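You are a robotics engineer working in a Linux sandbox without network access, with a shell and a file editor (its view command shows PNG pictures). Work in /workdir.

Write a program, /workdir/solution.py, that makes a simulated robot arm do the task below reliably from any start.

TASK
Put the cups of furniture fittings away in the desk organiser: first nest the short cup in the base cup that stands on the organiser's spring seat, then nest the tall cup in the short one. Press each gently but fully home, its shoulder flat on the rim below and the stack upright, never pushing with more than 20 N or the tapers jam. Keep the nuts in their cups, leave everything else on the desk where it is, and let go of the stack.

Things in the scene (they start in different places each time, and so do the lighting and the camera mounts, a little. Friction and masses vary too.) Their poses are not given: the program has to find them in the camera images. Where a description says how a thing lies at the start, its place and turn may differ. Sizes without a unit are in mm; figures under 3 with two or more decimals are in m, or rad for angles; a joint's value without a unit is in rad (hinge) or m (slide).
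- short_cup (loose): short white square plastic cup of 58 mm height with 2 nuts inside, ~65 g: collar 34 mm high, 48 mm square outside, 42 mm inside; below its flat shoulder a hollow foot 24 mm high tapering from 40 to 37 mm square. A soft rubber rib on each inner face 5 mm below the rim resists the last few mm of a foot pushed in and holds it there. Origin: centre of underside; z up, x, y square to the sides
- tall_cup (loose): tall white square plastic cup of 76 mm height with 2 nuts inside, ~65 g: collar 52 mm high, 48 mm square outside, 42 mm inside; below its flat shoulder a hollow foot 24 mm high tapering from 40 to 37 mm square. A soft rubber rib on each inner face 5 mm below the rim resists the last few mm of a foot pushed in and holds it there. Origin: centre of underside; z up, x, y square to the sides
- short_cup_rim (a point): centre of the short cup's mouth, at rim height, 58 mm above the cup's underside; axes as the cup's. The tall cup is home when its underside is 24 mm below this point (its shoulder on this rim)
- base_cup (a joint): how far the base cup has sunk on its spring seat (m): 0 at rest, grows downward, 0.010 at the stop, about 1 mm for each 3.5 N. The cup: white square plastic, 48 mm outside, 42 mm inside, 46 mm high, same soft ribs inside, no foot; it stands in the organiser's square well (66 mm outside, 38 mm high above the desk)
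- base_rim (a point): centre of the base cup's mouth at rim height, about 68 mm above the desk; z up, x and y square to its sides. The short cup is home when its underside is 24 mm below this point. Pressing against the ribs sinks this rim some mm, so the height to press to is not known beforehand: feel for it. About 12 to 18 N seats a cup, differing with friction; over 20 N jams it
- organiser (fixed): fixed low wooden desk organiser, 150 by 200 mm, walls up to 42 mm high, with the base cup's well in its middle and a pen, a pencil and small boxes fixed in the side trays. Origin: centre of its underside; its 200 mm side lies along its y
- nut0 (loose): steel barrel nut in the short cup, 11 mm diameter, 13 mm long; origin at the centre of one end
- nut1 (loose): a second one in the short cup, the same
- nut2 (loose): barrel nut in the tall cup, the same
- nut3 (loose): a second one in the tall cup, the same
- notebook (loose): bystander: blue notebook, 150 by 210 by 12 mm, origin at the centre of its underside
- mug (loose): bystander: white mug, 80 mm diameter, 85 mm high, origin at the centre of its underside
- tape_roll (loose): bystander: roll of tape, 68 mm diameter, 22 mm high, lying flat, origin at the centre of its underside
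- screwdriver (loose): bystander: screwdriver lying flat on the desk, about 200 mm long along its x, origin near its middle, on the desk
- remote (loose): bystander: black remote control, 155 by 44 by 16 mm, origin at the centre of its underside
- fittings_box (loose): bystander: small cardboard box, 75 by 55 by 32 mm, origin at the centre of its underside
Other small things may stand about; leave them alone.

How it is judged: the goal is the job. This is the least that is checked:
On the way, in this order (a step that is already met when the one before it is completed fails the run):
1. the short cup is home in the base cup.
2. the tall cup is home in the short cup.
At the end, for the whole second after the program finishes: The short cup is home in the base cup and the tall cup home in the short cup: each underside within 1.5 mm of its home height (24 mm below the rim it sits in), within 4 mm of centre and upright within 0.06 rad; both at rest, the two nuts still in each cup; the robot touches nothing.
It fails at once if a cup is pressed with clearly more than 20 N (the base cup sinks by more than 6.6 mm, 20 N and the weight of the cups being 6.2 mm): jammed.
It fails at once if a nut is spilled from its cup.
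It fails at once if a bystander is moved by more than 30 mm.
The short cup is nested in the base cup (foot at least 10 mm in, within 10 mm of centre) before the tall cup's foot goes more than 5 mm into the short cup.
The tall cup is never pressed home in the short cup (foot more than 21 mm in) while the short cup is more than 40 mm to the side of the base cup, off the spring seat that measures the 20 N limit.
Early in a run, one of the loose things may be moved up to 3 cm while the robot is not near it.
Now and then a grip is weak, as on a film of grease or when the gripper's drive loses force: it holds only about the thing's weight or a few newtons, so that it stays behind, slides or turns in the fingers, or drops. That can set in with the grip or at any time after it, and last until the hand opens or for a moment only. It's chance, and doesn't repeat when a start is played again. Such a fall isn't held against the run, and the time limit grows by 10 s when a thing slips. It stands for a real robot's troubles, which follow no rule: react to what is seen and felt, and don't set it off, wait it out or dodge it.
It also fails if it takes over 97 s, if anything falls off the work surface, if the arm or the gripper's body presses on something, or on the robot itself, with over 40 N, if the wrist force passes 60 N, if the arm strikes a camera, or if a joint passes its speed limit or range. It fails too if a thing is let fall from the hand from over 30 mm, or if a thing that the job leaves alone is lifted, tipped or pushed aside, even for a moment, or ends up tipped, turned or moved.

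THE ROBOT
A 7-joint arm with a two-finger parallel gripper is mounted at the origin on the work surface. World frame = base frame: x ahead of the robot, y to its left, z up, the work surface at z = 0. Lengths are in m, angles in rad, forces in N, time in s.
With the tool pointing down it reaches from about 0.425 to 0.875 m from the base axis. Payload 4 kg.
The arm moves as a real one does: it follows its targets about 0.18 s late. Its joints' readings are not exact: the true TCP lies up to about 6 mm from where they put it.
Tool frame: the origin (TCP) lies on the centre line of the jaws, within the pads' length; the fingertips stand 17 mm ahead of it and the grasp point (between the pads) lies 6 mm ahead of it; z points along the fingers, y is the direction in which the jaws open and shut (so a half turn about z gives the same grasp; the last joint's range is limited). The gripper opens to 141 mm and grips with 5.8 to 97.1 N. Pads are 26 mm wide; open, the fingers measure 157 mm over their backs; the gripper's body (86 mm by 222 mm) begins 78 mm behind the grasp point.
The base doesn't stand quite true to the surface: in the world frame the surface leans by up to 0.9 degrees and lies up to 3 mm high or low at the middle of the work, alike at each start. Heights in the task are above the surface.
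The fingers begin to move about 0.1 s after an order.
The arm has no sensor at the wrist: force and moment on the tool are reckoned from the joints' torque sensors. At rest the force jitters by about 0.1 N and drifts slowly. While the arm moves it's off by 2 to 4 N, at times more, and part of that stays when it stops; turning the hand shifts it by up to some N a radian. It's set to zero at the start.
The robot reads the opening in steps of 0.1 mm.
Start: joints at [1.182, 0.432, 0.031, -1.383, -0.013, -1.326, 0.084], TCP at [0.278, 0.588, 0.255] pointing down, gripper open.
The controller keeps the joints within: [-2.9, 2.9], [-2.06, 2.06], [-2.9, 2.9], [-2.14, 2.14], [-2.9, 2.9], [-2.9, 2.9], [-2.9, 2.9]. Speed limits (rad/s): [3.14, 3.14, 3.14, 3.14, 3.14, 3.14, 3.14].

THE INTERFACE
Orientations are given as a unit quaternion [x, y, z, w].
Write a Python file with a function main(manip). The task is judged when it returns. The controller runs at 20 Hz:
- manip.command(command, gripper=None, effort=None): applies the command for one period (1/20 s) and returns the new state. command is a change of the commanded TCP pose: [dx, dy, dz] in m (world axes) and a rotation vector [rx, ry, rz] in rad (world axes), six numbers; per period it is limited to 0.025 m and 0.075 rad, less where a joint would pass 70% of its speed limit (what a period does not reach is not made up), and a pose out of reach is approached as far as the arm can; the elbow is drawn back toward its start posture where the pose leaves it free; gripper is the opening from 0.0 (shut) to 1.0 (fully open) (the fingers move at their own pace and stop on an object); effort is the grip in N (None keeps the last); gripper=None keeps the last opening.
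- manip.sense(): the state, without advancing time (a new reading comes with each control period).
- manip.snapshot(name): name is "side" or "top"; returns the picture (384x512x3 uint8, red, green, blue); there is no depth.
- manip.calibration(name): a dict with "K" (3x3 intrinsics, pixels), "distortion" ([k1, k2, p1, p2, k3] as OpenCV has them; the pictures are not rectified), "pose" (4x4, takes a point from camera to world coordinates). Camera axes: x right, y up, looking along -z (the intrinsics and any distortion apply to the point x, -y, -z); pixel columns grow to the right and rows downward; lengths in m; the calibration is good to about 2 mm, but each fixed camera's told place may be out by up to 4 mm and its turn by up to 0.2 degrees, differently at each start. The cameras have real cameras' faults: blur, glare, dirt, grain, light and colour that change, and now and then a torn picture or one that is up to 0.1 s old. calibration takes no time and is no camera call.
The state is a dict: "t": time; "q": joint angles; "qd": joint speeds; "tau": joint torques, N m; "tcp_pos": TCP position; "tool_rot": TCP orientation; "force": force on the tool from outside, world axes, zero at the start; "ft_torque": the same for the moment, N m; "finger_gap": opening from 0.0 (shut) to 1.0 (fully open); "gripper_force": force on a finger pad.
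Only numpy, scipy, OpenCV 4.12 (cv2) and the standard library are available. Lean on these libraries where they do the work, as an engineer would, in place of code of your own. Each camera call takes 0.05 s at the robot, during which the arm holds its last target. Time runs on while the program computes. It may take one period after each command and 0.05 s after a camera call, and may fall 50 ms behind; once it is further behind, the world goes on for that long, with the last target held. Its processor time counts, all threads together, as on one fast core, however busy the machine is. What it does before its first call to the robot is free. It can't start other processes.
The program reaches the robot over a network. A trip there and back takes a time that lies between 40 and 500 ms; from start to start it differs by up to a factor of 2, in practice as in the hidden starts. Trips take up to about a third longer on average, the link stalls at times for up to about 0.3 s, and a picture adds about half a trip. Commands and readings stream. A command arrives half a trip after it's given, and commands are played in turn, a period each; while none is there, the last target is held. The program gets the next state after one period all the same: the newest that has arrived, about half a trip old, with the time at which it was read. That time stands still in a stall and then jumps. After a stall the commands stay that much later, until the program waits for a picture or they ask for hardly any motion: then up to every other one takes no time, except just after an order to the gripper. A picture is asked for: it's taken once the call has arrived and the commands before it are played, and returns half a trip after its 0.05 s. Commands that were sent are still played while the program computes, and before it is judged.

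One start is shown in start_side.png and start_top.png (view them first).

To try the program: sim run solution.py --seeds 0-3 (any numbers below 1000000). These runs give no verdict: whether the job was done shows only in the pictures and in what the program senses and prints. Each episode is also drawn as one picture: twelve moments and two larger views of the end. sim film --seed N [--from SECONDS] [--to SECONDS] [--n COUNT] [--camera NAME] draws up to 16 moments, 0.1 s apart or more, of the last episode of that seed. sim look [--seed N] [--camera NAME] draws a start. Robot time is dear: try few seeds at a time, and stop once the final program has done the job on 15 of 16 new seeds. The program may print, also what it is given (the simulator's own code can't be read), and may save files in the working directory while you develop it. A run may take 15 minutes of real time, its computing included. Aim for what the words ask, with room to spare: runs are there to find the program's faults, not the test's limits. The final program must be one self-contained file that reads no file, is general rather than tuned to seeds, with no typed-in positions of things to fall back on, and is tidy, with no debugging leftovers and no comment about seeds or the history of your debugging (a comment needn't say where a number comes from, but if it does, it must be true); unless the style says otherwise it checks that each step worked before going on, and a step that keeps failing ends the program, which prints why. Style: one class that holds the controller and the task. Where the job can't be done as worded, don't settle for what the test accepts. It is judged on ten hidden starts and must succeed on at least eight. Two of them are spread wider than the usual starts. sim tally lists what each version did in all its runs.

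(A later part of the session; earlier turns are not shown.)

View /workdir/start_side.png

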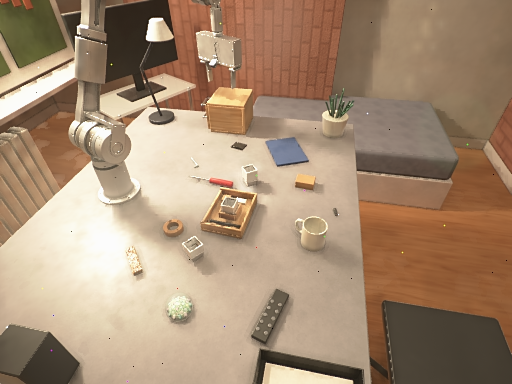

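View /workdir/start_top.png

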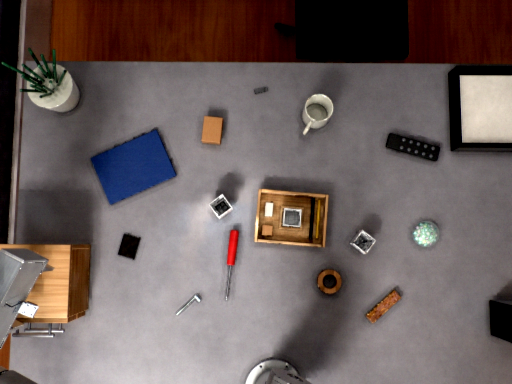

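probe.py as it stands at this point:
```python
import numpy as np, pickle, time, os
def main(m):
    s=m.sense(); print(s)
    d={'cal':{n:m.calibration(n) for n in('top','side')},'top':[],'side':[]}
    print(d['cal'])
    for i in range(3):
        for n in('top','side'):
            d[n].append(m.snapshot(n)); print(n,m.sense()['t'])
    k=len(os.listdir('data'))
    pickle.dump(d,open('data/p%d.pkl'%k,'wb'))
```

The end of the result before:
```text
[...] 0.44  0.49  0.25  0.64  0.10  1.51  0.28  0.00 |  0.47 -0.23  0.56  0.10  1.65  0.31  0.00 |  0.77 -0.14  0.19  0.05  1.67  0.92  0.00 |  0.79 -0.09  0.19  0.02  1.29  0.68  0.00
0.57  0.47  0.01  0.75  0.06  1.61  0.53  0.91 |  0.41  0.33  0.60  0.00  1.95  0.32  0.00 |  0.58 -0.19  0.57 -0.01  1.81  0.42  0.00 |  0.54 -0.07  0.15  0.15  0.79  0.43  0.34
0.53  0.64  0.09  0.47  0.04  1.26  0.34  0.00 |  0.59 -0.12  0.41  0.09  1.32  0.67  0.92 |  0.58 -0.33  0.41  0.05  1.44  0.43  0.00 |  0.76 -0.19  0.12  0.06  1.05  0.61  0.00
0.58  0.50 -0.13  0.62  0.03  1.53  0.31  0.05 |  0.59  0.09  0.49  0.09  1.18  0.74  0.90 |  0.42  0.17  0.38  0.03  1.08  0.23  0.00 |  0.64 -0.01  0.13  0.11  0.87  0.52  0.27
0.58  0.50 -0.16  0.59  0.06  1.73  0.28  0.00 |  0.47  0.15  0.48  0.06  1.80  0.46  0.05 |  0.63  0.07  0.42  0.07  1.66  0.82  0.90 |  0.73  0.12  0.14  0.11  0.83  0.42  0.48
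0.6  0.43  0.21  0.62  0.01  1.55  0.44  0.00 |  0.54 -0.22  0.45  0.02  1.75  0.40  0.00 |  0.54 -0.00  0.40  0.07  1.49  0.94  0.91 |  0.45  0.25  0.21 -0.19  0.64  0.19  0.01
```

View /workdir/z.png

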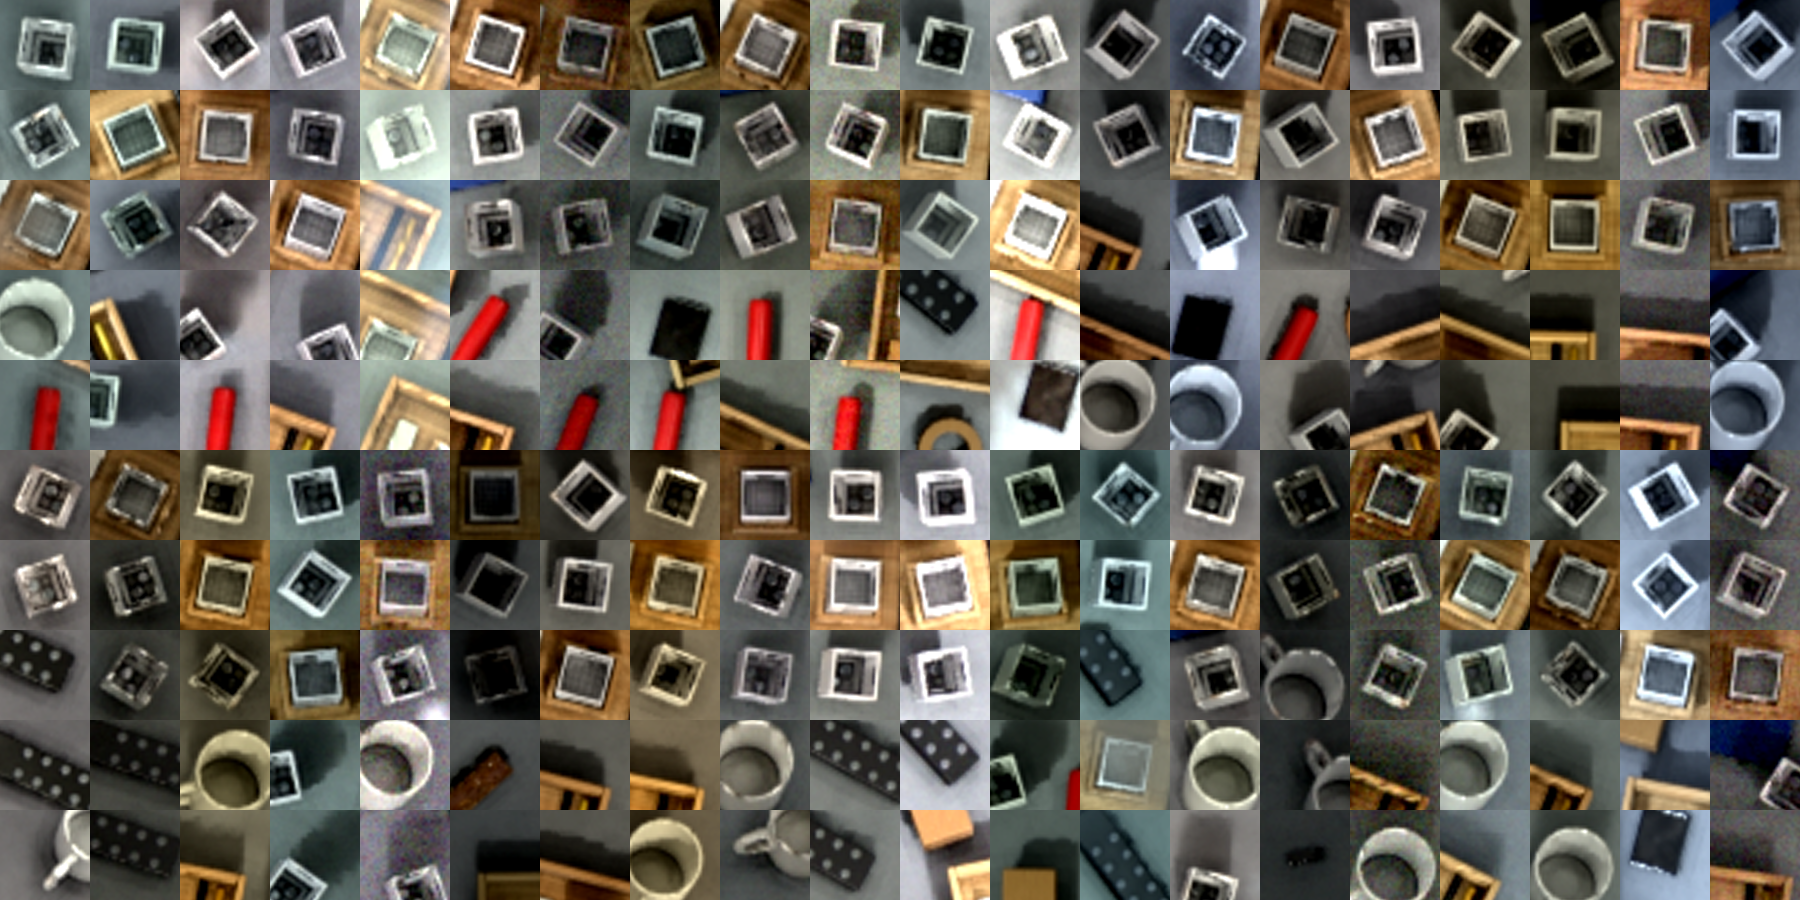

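```bash
cd /workdir; sim look --seed 11 --camera side; python3 -c "
import cv2,numpy as np,glob,os
L=[cv2.resize(cv2.imread('looks/t%s.png'%i)[80:300,100:420],None,fx=2,fy=2,interpolation=cv2.INTER_CUBIC) for i in (11,19,27,39,'a13')]
f=max(glob.glob('pics/*'),key=os.path.getmtime)
L.append(cv2.resize(cv2.imread(f)[110:330,100:420],None,fx=2,fy=2))
cv2.imwrite('z.png',np.vstack([np.hstack(L[:3]),np.hstack(L[3:])]))"
```

View /workdir/z.png

```text
picture: /workdir/pics/look_45.png
```

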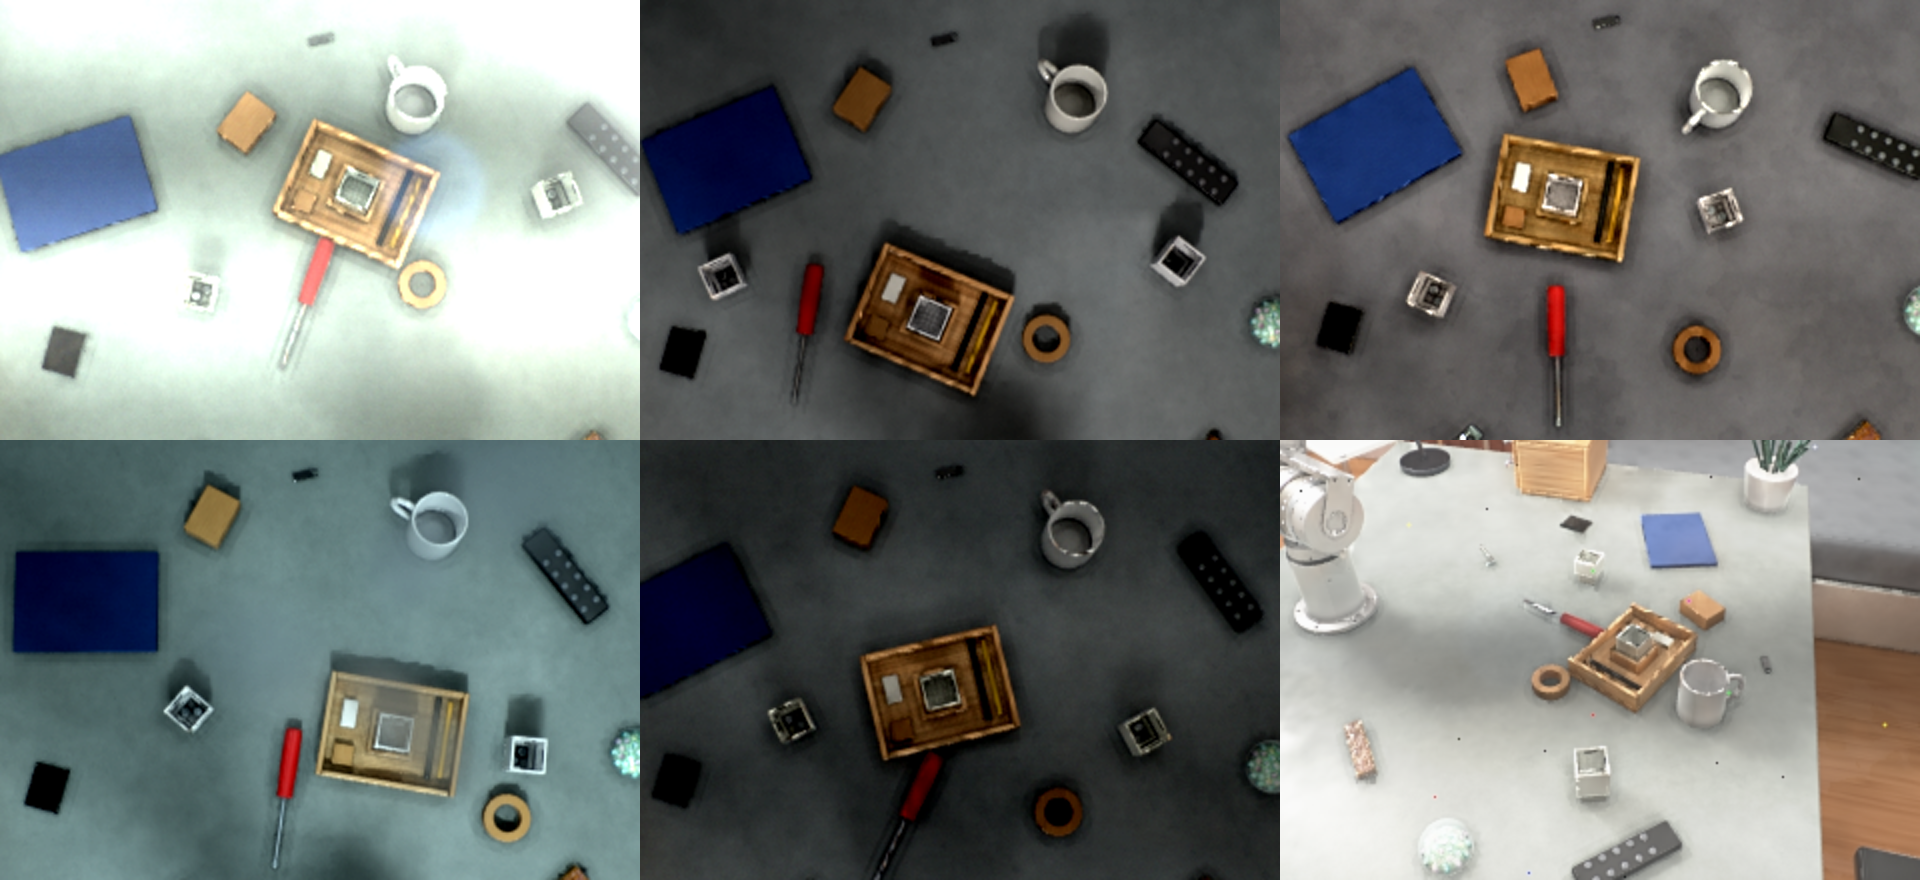

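```bash
cd /workdir; sed -i 's/; print(s)$//; /print(d/d; s/; print(n,m.sense.*//' probe.py; for s in 4 5 8 11 19 27 33 39 21 25; do sim run probe.py --seeds $s | head -1; done; ls data
```

```text
seed 4: ran (2.12 s)
seed 5: ran (2.43 s)
seed 8: ran (2.22 s)
seed 11: ran (2.42 s)
seed 19: ran (2.33 s)
seed 27: ran (2.12 s)
seed 33: ran (2.13 s)
seed 39: ran (2.48 s)
seed 21: ran (2.22 s)
seed 25: ran (2.39 s, 0.05 s of it while the program computed)
p0.pkl
p1.pkl
p10.pkl
p11.pkl
p2.pkl
p3.pkl
p4.pkl
p5.pkl
p6.pkl
p7.pkl
p8.pkl
p9.pkl
```

```bash
cd /workdir; cat > vis.py <<'E'
import numpy as np, cv2
from scipy import ndimage, optimize, special
cv2.setNumThreads(1)
def project(cal,p):
    T=cal['pose']; c=(np.asarray(p,float)-T[:3,3])@T[:3,:3]
    n=np.stack([c[...,0],-c[...,1]],-1)/-c[...,2:]
    K=cal['K']
    return n*[K[0,0],K[1,1]]+K[:2,2]
def rot2(a): return np.array([[np.cos(a),-np.sin(a)],[np.sin(a),np.cos(a)]])
def plan(cal,im,c,yaw,half,st,z):
    n=np.round(np.array(half)/st).astype(int)
    A=np.eye(3); A[:2,:2]=rot2(yaw)@np.array([[0,st],[st,0]]); A[:2,2]=np.asarray(c)-rot2(yaw)@(n*st)
    src=np.array([[0,0],[99,0],[99,99],[0,99]],np.float32)
    w=src@A[:2,:2].T+A[:2,2]
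    H=cv2.getPerspectiveTransform(src,project(cal,np.c_[w,[z]*4]).astype(np.float32))
    out=cv2.warpPerspective(im,H,(int(2*n[1]+1),int(2*n[0]+1)),flags=cv2.INTER_LINEAR|cv2.WARP_INVERSE_MAP,borderMode=cv2.BORDER_REPLICATE)
    return out,lambda i,j:A[:2]@[j,i,1]
C=(.55,0)
def layers(cal,img):
    f=img.astype(np.float32)+4
    f/=np.median(plan(cal,f,C,0,(.25,.4),.01,0)[0].reshape(-1,3),0).astype(np.float32)
    wood=(f[...,0]-f[...,2])/(f[...,0]+f[...,2]+.3)
    W=np.log(f.min(2)*.5+f.mean(2)*.5+.4)
    return W,wood
def organiser(cal,W,wood):
    best=None
    lim=max(.05,.5*np.percentile(plan(cal,wood,C,0,(.25,.4),.005,.03)[0],96))
    m=np.clip(wood/lim,0,1).astype(np.float32)
    for a in np.arange(36)*np.pi/36:
        P,f=plan(cal,m,C,a,(.45,.45),.005,.035)
        i_=cv2.blur(P,(41,31)); o=(cv2.blur(P,(49,39))*49*39-i_*41*31)/(49*39-41*31)
        s=i_-o; i,j=np.unravel_index(s.argmax(),s.shape)
        if best is None or s[i,j]>best[0]: best=(s[i,j],f(i,j),a)
    s,c,a=best
    def sharp(a):
        e=0
        for L in (W,2*wood):
            P,_=plan(cal,L,c,a,(.09,.115),.001,.04); P=cv2.GaussianBlur(P,(0,0),1.5)
            e+=(np.diff(P.sum(0))**2).sum()+(np.diff(P.sum(1))**2).sum()
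        return e
    A=a+np.radians(np.arange(-7,7.1,1)); a=A[np.argmax([sharp(x) for x in A])]
    a=optimize.minimize_scalar(lambda x:-sharp(x),bounds=(a-.02,a+.02),options={'xatol':5e-4}).x
    return s,c,a
def rimscore(P,st):
    d=np.arange(-round(.034/st),round(.034/st)+1)*st
    def g(r): t=np.exp(-.5*((d-r)/.0016)**2); return t/t.sum()
    across=(g(.0225)-.35*g(.017)-.35*g(.012)-.3*g(.029)).astype(np.float32)
    along=np.clip((.019-abs(d))/st+.5,0,1).astype(np.float32); along/=along.sum()
    S=np.array([cv2.sepFilter2D(P,-1,*k) for x in (across,across[::-1].copy()) for k in ((x,along),(along,x))])
    return .6*S.min(0)+.4*S.mean(0)
def cups(cal,W,wood,c=C,half=.5,n=6):
    st=.002; out=[]
    mu=cv2.blur(W,(25,25)); sd=np.sqrt(np.maximum(cv2.blur(W*W,(25,25))-mu*mu,0))+.03
    for a in np.arange(12)*np.pi/24:
        P,f=plan(cal,W,c,a,(half,half),st,.067)
        S=rimscore(P,st)/plan(cal,sd,c,a,(half,half),st,.067)[0]
        for i,j in np.argwhere((S==cv2.dilate(S,np.ones((15,15),np.uint8)))&(S>.4)): out.append((S[i,j],f(i,j),a))
    out.sort(key=lambda c:-c[0]); keep=[]
    for s,p,a in out:
        if not(.25<np.hypot(*p)<.9) or any(np.linalg.norm(p-k[1])<.04 for k in keep): continue
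        T=plan(cal,wood,p,a,(.022,.022),st,.067)[0]; L=plan(cal,W,p,a,(.022,.022),st,.067)[0]
        ring=np.ones(T.shape,bool); ring[2:-2,2:-2]=0
        keep.append((s,p,a,T[ring].mean(),np.exp(L[ring].mean())-.4))
        if len(keep)>=n: break
    return keep
def soft(poly,px,sig=.6):
    e=np.roll(poly,-1,0)-poly; n=np.c_[-e[:,1],e[:,0]]/(np.hypot(*e.T)[:,None]+1e-9)
    if n[0]@(poly.mean(0)-poly[0])<0: n=-n
    return special.expit((px@n.T-(n*poly).sum(1))*(1.7/sig)).prod(1)
def model(cal,p,yaw,h,collar,px):
    sq=np.array([[1,1],[-1,1],[-1,-1],[1,-1]])@rot2(yaw).T/2
    def ring(w,z): return project(cal,np.c_[p+sq*w,[z]*4])
    O,I,O2,I2,F,F2=ring(.048,h),ring(.042,h),ring(.048,h-collar),ring(.042,h-collar),ring(.04,h-collar),ring(.037,h-collar-.024)
    o,i=soft(O,px),soft(I,px); cols=[o-i,i]; foot=0; body=o.copy()
    view=cal['pose'][:2,3]-p
    for k in range(4):
        l=(k+1)%4; facing=(sq[k]+sq[l])@view
        if facing>.03:
            w=soft(np.array([O[k],O[l],O2[l],O2[k]]),px); cols.append(w); body+=w
            foot=foot+soft(np.array([F[k],F[l],F2[l],F2[k]]),px)
        elif facing<0: cols.append(i*soft(np.array([I[k],I[l],I2[l],I2[k]]),px))
    cols.append(foot*np.clip(1-body,0,1))
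    return np.array(cols).T
def misfit(cal,G,p,yaw,h,collar,px,shift=(0,0)):
    v=G[px[:,1],px[:,0]]; q=px-px.mean(0)
    B=np.c_[np.ones(len(px)),q/10]
    A=np.c_[B,model(cal,p,yaw,h,collar,px-np.asarray(shift))]
    def res(A): return ((v-A@np.linalg.solve(A.T@A+1e-3*np.eye(A.shape[1]),A.T@v))**2).sum()
    return res(A)/res(B)
def window(cal,p,z,r=.055):
    c=project(cal,[*p,z]); R=r*cal['K'][0,0]/-((np.array([*p,z])-cal['pose'][:3,3])@cal['pose'][:3,2])
    g=np.mgrid[-int(R):int(R)+1,-int(R):int(R)+1].reshape(2,-1).T
    return g[np.hypot(*g.T)<=R]+np.round(c).astype(int)
def atz(cal,p,z0,z):
    e=cal['pose'][:3,3]; return e[:2]+(p-e[:2])*(e[2]-z)/(e[2]-z0)
if __name__=='__main__':
    import pickle,time,glob,sys
    d=[pickle.load(open('data/p%d.pkl'%k,'rb')) for k in range(12)]
    if sys.argv[1]=='a':
      L=[(x['cal']['top'],np.median(x['top'],0)) for x in d]+[(d[0]['cal']['top'],cv2.imread(f)[...,::-1]) for f in ['start_top.png']+sorted(glob.glob('looks/t*'))]
      for cal,im in L:
        t=time.time(); W,wood=layers(cal,im); s,c,a=organiser(cal,W,wood); t1=time.time()
        P,f=plan(cal,W,c,a,(.05,.05),.001,.068); S=rimscore(P,.001)[35:-35,35:-35]; i,j=np.unravel_index(S.argmax(),S.shape)
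        k=cups(cal,W,wood,n=12); b=[x for x in k if np.linalg.norm(x[1]-c)<.02]; k=[x for x in k if np.linalg.norm(x[1]-c)>.11 and x[3]<.17]
        print('%.2f %.2f org %.2f %5.1f (%5.1f) %3d %3d'%(t1-t,time.time()-t1,s,np.degrees(a)%90,np.degrees(b[0][2]) if b else -1,i-15,j-15),' | '.join(' '.join('%5.2f'%v for v in (x[0],*x[1],*x[3:])) for x in k[:4]))
    else:
      rows=[]
      for x in d:
        cal=x['cal']['top']; sc=x['cal']['side']; W,wood=layers(cal,np.median(x['top'],0)); s,c,a=organiser(cal,W,wood)
        P,f=plan(cal,W,c,a,(.05,.05),.001,.068); S=rimscore(P,.001)[35:-35,35:-35]; i,j=np.unravel_index(S.argmax(),S.shape); bp=f(i+35,j+35)
        k=[x for x in cups(cal,W,wood,n=12) if np.linalg.norm(x[1]-c)>.11 and x[3]<.17 and x[4]>.7][:2]
        im=np.median(x['side'],0).astype(np.float32); G=im.mean(2); row=[]; txt=''; t=time.time()
        for p,yaw,hs in [(bp,a,[(.068,.03)])]+[(q[1],q[2],[(.058,.034),(.076,.052)]) for q in k]:
            px=window(sc,p,.045)
            for h,col in hs:
                pp=atz(cal,p,.067,h)
                fn=lambda s:misfit(sc,G,pp,yaw,h,col,px,s)
                g=[(u,v) for u in np.arange(-3,3.1,1) for v in np.arange(-3,3.1,1)]; s0=min(g,key=fn)
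                r=optimize.minimize(fn,s0,method='Nelder-Mead',options=dict(initial_simplex=s0+np.array([[0,0],[.5,0],[0,.5]]),xatol=.1,fatol=1))
                txt+=' %.2f(%4.1f,%4.1f)'%(r.fun,*r.x)
            txt+=' |'
            cc=project(sc,[*p,.045]); row.append(cv2.resize(cv2.getRectSubPix(im,(40,40),tuple(cc)),None,fx=4,fy=4,interpolation=cv2.INTER_CUBIC))
        print(txt,round(time.time()-t,2)); rows.append(np.vstack(row))
      cv2.imwrite('z.png',np.hstack(rows)[...,::-1])
E
export OPENBLAS_NUM_THREADS=1; python3 vis.py a; python3 vis.py b
```

View /workdir/z.png

```text
0.15 1.06 org 0.82  64.8 ( 67.5)   3   1  1.02  0.42 -0.20  0.03  1.35 |  0.96  0.65  0.23  0.02  1.36 |  0.49  0.84  0.04 -0.02  1.02 |  0.46  0.65 -0.33 -0.03  0.43
0.15 1.11 org 0.78  23.1 ( 22.5)   0  -2  1.33  0.59 -0.17  0.03  1.68 |  0.75  0.40  0.26  0.02  0.98 |  0.54  0.70 -0.29 -0.07  0.47 |  0.52  0.68 -0.32 -0.07  0.46
0.12 0.88 org 0.77  67.9 ( 67.5)  -1   4  1.15  0.50 -0.11  0.02  1.70 |  0.90  0.41  0.19  0.03  1.12 |  0.48  0.83  0.04 -0.02  1.00 |  0.46  0.26 -0.32  0.11  0.85
0.12 0.89 org 0.81  78.6 ( 75.0)  -1  -2  1.05  0.49 -0.16  0.03  1.40 |  1.02  0.46  0.16  0.04  1.51 |  0.51  0.66 -0.36 -0.09  0.36 |  0.48  0.68 -0.33 -0.09  0.37
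0.09 0.89 org 0.78  14.9 ( 15.0)  -4  -2  1.08  0.48  0.25  0.10  1.10 |  0.90  0.48 -0.24  0.10  1.37 |  0.52  0.84  0.04 -0.03  1.07 |  0.41  0.68 -0.35 -0.01  0.29
0.09 1.00 org 0.70  90.0 ( -1.0)  -5  -2  0.65  0.47  0.21  0.00  1.13 |  0.63  0.48 -0.10  0.16  0.93 |  0.49  0.61 -0.01  0.00  1.14 |  0.42  0.60 -0.29 -0.00  1.19
0.13 1.07 org 0.77  67.5 ( 67.5)   1  -1  0.95  0.50  0.35  0.01  1.44 |  0.87  0.52 -0.28  0.01  1.61 |  0.50  0.64 -0.32  0.00  0.42 |  0.42  0.68 -0.30 -0.01  0.46
0.15 1.05 org 0.80  80.9 ( 82.5)   2  -1  1.06  0.45  0.28  0.05  1.40 |  0.68  0.57 -0.13  0.04  1.36 |  0.58  0.66 -0.35  0.02  0.49 |  0.53  0.64 -0.39  0.01  0.50
0.12 1.15 org 0.66  77.2 ( 75.0)   1   1  1.10  0.48  0.30 -0.01  1.53 |  1.09  0.44 -0.30 -0.03  1.61 |  0.62  0.66 -0.38  0.00  0.41 |  0.50  0.66 -0.33  0.01  0.38
0.14 1.04 org 0.86  79.9 ( 82.5)  -1   1  1.15  0.50  0.21  0.01  1.22 |  0.90  0.43 -0.27  0.02  1.55 |  0.48  0.21 -0.27  0.07  0.92 |  0.45  0.65 -0.37 -0.06  0.60
0.13 1.02 org 0.73  68.7 ( 67.5)   0   2  0.97  0.47  0.37 -0.01  0.80 |  0.81  0.44 -0.31 -0.02  1.15 |  0.50  0.65 -0.36  0.01  0.32 |  0.46  0.63 -0.40 -0.00  0.27
0.09 0.86 org 0.76  83.2 ( 82.5)   0  -1  1.12  0.54 -0.35  0.02  1.21 |  0.90  0.39  0.30  0.00  1.33 |  0.48  0.67 -0.37 -0.01  0.30 |  0.47  0.68 -0.33 -0.00  0.30
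0.09 0.87 org 0.80  84.9 ( 82.5)   2  -1  1.10  0.43 -0.26 -0.02  1.35 |  0.99  0.53  0.13 -0.03  1.48 |  0.47  0.70 -0.40 -0.02  0.35 |  0.47  0.86  0.02 -0.02  0.89
0.14 1.01 org 0.81  69.6 ( 75.0)   4   2  1.13  0.57 -0.19  0.00  1.43 |  1.10  0.55  0.19 -0.00  1.10 |  0.46  0.65 -0.36 -0.03  0.52 |  0.46  0.69 -0.31 -0.03  0.48
0.13 0.99 org 0.74   0.3 ( -1.0)  -2  -3  0.71  0.62 -0.03  0.02  0.91 |  0.60  0.61 -0.30  0.00  1.07 |  0.59  0.48 -0.12  0.13  0.98 |  0.46  0.47  0.19 -0.00  1.14
0.09 0.90 org 0.80  72.7 ( 75.0)   1   2  1.10  0.60 -0.09  0.01  1.41 |  0.66  0.58  0.31  0.02  0.93 |  0.42  0.65 -0.39 -0.01  0.36 |  0.42  0.84  0.04 -0.01  0.78
0.09 0.96 org 0.74  77.8 ( 82.5)   1  -1  0.83  0.43  0.36 -0.01  1.70 |  0.80  0.54 -0.31 -0.01  1.29 |  0.46  0.23 -0.27  0.09  0.71 |  0.45  0.85  0.03 -0.02  0.89
0.14 1.09 org 0.73  16.7 ( 22.5)  -3   2  1.01  0.61  0.16 -0.02  1.39 |  0.93  0.60 -0.29 -0.02  1.03 |  0.49  0.21  0.61  0.08  0.76 |  0.49  0.23 -0.25  0.07  0.62
0.14 1.08 org 0.76  65.3 ( 67.5)   0   1  1.04  0.61  0.27  0.01  1.22 |  0.83  0.49 -0.28  0.01  1.20 |  0.53  0.72 -0.33  0.00  0.42 |  0.50  0.63 -0.38 -0.01  0.38
0.13 0.85 org 0.75  83.0 ( 82.5)   3  -1  1.00  0.40 -0.18 -0.02  1.55 |  0.91  0.56  0.13 -0.02  1.45 |  0.43  0.64 -0.37  0.01  0.31 |  0.41  0.82  0.02 -0.02  0.93
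0.11 0.95 org 0.82  81.7 ( 82.5)   1  -1  1.25  0.47  0.08  0.02  1.14 |  1.00  0.48 -0.32  0.01  1.17 |  0.44  0.55  0.71  0.04  0.08 |  0.41  0.63 -0.44 -0.03  0.57
0.12 1.06 org 0.74  66.6 ( 67.5)   6  -1  0.88  0.56 -0.27  0.00  1.10 |  0.78  0.57  0.28 -0.01  1.23 |  0.71  0.73 -0.37 -0.00  0.43 |  0.54  0.69 -0.39 -0.00  0.44
0.10 0.93 org 0.78  67.0 ( 60.0)   3   2  0.91  0.50  0.35  0.01  1.46 |  0.90  0.52 -0.28  0.01  1.62 |  0.49  0.63 -0.31  0.01  0.41 |  0.41  0.67 -0.29 -0.01  0.44
0.10 0.97 org 0.83  80.5 ( 82.5)   3   1  1.09  0.45  0.12  0.00  1.48 |  0.70  0.56 -0.27  0.02  1.84 |  0.46  0.85  0.05 -0.01  1.49
0.14 1.04 org 0.74  69.4 ( 67.5)   3   1  0.96  0.46  0.37 -0.01  0.78 |  0.85  0.43 -0.30 -0.03  1.22 |  0.45  0.64 -0.35 -0.01  0.33 |  0.44  0.62 -0.39 -0.01  0.33
0.13 1.08 org 0.77  18.3 ( 22.5)  -1   0  1.09  0.55  0.13 -0.00  2.10 |  0.88  0.62 -0.24  0.00  1.54 |  0.41  0.62 -0.45 -0.02  0.30
0.13 1.04 org 0.74  68.3 ( 67.5)   5   1  1.11  0.48  0.22  0.01  1.35 |  0.87  0.46 -0.21  0.00  1.54 |  0.46  0.69 -0.37  0.02  0.38 |  0.45  0.64 -0.39 -0.00  0.43
0.13 1.04 org 0.67  88.4 (  0.0)   0  -1  1.00  0.56 -0.28 -0.03  2.05 |  0.95  0.60  0.29  0.00  1.37 |  0.55  0.67 -0.33  0.01  0.43 |  0.51  0.66 -0.40  0.00  0.37
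0.14 1.07 org 0.77  84.1 ( 82.5)   0   0  1.07  0.57 -0.34  0.02  1.25 |  0.87  0.42  0.29  0.01  1.49 |  0.47  0.71 -0.33  0.00  0.29 |  0.44  0.70 -0.37 -0.01  0.30
0.14 1.09 org 0.82   3.3 (  0.0)   0   0  0.86  0.50 -0.26  0.02  1.77 |  0.85  0.54  0.31  0.03  1.61 |  0.47  0.67 -0.42 -0.11  0.44 |  0.46  0.20  0.61  0.04  1.06
0.14 0.97 org 0.85  79.3 ( 82.5)   0   1  1.03  0.47  0.25  0.04  1.42 |  0.73  0.59 -0.14  0.03  1.54 |  0.56  0.21  0.61  0.13  0.75 |  0.54  0.69 -0.36  0.01  0.62
0.08 0.99 org 0.75  65.1 ( 67.5)  -2  -2  0.75  0.37  0.20  0.00  1.61 |  0.73  0.60 -0.24  0.01  1.47 |  0.53  0.65 -0.34 -0.00  0.64 |  0.50  0.64 -0.38 -0.01  0.65
0.13 1.03 org 0.66  78.7 ( 75.0)   2   2  1.08  0.56 -0.19 -0.05  1.63 |  1.00  0.41  0.16 -0.02  0.97 |  0.54  0.84  0.02 -0.06  1.06 |  0.47  0.68 -0.39  0.01  0.36
0.08 0.88 org 0.76   6.0 (  7.5)   0   1  1.11  0.50  0.16 -0.02  1.68 |  1.11  0.44 -0.21 -0.01  1.92 |  0.46  0.83  0.04 -0.06  0.81 |  0.42  0.71 -0.31 -0.04  0.17
0.12 1.02 org 0.82  88.6 ( -1.0)  -5 -12  1.03  0.60  0.19 -0.02  1.20 |  0.90  0.66  0.00  0.01  1.42 |  0.85  0.57 -0.25 -0.02  1.48 |  0.44  0.56 -0.36 -0.03  0.57
0.12 1.04 org 0.78   0.7 (  0.0)  -1   1  1.08  0.44 -0.26  0.03  1.36 |  1.03  0.46  0.27  0.07  0.59 |  0.43  0.69 -0.32 -0.02  0.41 |  0.42  0.64 -0.37 -0.02  0.48
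0.13 0.90 org 0.66  75.6 ( 75.0)   1   0  1.10  0.51  0.29 -0.01  1.61 |  1.10  0.45 -0.32 -0.02  1.72 |  0.54  0.67 -0.40 -0.01  0.33 |  0.51  0.68 -0.36 -0.00  0.37
0.10 0.85 org 0.68  88.2 ( -1.0)  -4  -3  1.33  0.47  0.15 -0.04  1.44 |  1.12  0.60  0.12 -0.02  1.42 |  0.98  0.52 -0.32 -0.04  1.45 |  0.44  0.84  0.03 -0.01  0.87
0.09 0.87 org 0.80  89.9 (  0.0)  -3   0  1.18  0.56 -0.29  0.01  1.43 |  0.89  0.47  0.25  0.02  1.45 |  0.49  0.67 -0.36 -0.01  0.50 |  0.48  0.66 -0.41 -0.02  0.50
0.09 0.85 org 0.77  86.8 (  0.0)   0   2  0.96  0.45 -0.26  0.01  1.66 |  0.91  0.53  0.26  0.01  1.67 |  0.50  0.63 -0.40 -0.01  0.68 |  0.48  0.64 -0.36 -0.00  0.65
0.08 0.97 org 0.76   0.6 ( -1.0) -10  10  1.07  0.60 -0.01  0.02  1.17 |  0.98  0.54  0.22  0.01  1.13 |  0.87  0.43 -0.36  0.01  1.15
0.10 1.01 org 0.72   5.5 (  7.5)  -1   4  1.28  0.60  0.11  0.03  1.35 |  0.67  0.49 -0.36  0.04  0.60 |  0.45  0.68 -0.34 -0.03  0.30 |  0.41  0.66 -0.37 -0.03  0.26
0.14 1.16 org 0.86  80.0 ( 75.0)   3   0  1.02  0.50  0.20  0.01  1.24 |  0.84  0.44 -0.26  0.02  1.59 |  0.50  0.23 -0.26  0.07  0.94 |  0.43  0.65 -0.36 -0.05  0.65
0.15 1.06 org 0.78  73.9 ( 75.0)   3   2  0.99  0.45 -0.17 -0.00  1.57 |  0.76  0.60  0.25  0.01  1.21 |  0.55  0.05  0.34 -0.03  1.12 |  0.47  0.63 -0.38 -0.00  0.48
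0.11 1.10 org 0.79  13.1 ( 15.0)  -4  -3  0.99  0.49  0.25  0.09  1.25 |  0.87  0.47 -0.23  0.08  1.51 |  0.50  0.84  0.04 -0.04  0.88 |  0.41  0.68 -0.35 -0.03  0.37
0.14 1.09 org 0.65  73.1 ( -1.0) -10  11  1.26  0.47  0.01  0.01  1.57 |  1.04  0.58 -0.19 -0.02  1.74 |  0.96  0.41  0.33 -0.01  1.89 |  0.67  0.73 -0.30  0.01  0.45
0.13 1.17 org 0.81  63.3 ( 67.5)   5   0  1.16  0.64  0.09  0.01  1.21 |  0.90  0.59 -0.33  0.02  1.34 |  0.67  0.72 -0.33 -0.06  0.38 |  0.59  0.70 -0.37 -0.06  0.38
0.15 1.13 org 0.79  66.9 ( 67.5)   3   3  1.10  0.50 -0.13  0.01  1.53 |  0.82  0.42  0.17  0.02  1.08 |  0.48  0.18  0.56  0.07  0.68 |  0.46  0.26 -0.33  0.08  0.95
0.15 1.16 org 0.83  79.0 ( 82.5)  -1  -1  1.04  0.50 -0.16  0.03  1.39 |  1.04  0.47  0.15  0.05  1.51 |  0.48  0.66 -0.38 -0.09  0.35 |  0.47  0.69 -0.32 -0.09  0.37
0.14 1.07 org 0.72  82.6 ( 82.5)   4   1  0.94  0.43  0.21  0.01  1.51 |  0.89  0.54 -0.22  0.01  1.56 |  0.50  0.05  0.43 -0.01  1.01 |  0.48  0.69 -0.31 -0.03  0.36
 0.62(-1.1, 0.5) | 0.67(-1.9, 1.3) 0.80(-1.1, 2.8) | 0.49(-1.5,-3.5) 0.45(-0.9,-0.1) | 0.68
 0.72( 1.0, 2.0) | 0.17( 1.0, 3.6) 0.18( 1.9, 8.3) | 0.60( 0.1, 4.4) 0.54( 0.7, 2.0) | 0.65
 0.54( 0.7, 0.0) | 0.27( 0.9, 1.1) 0.52( 1.1, 2.2) | 0.51( 0.1,-3.7) 0.42( 0.7,-0.1) | 0.72
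 0.72( 0.4,-0.2) | 0.59( 2.1, 3.0) 0.59( 2.2, 3.5) | 0.40( 2.2, 1.4) 0.37( 2.6, 1.6) | 0.69
 0.67(-0.3, 0.9) | 0.60(-0.2, 0.5) 0.62( 0.2, 3.6) | 0.52(-1.4,-3.1) 0.43(-0.9, 1.8) | 0.68
 0.64(-6.0,-3.1) | 0.55( 2.0,-0.9) 0.58( 2.8,-0.6) | 0.70( 1.2, 0.2) 0.81( 1.7, 0.8) | 0.7
 0.65(-0.9, 1.0) | 0.43(-0.0, 0.2) 0.44( 0.4, 3.2) | 0.48(-1.4,-2.4) 0.40(-1.0, 2.7) | 0.49
 0.74(-0.9,-0.3) | 0.46(-1.6,-3.3) 0.33(-1.3,-2.3) | 0.39(-1.0, 0.2) 0.52( 0.0, 1.3) | 0.61
 0.52( 0.1, 0.8) | 0.36(-0.1,-2.7) 0.24( 0.4, 0.4) | 0.31( 0.2, 1.9) 0.32( 0.5, 7.0) | 0.71
 0.61( 1.0, 0.7) | 0.25( 0.7, 0.3) 0.29( 1.4, 3.6) | 0.50( 0.9,-3.9) 0.48( 1.4, 1.0) | 0.6
 0.57(-1.4, 1.5) | 0.49(-1.4, 0.8) 0.49(-1.1, 3.7) | 0.41(-2.3,-2.1) 0.31(-1.8, 3.2) | 0.68
 0.68( 1.7,-0.1) | 0.43( 1.8, 0.7) 0.36( 2.6, 6.0) | 0.70( 3.0, 1.3) 0.61( 1.2,-0.8) | 0.81
[ WARN:0@23.030] global loadsave.cpp:1063 imwrite_ Unsupported depth image for selected encoder is fallbacked to CV_8U.
```

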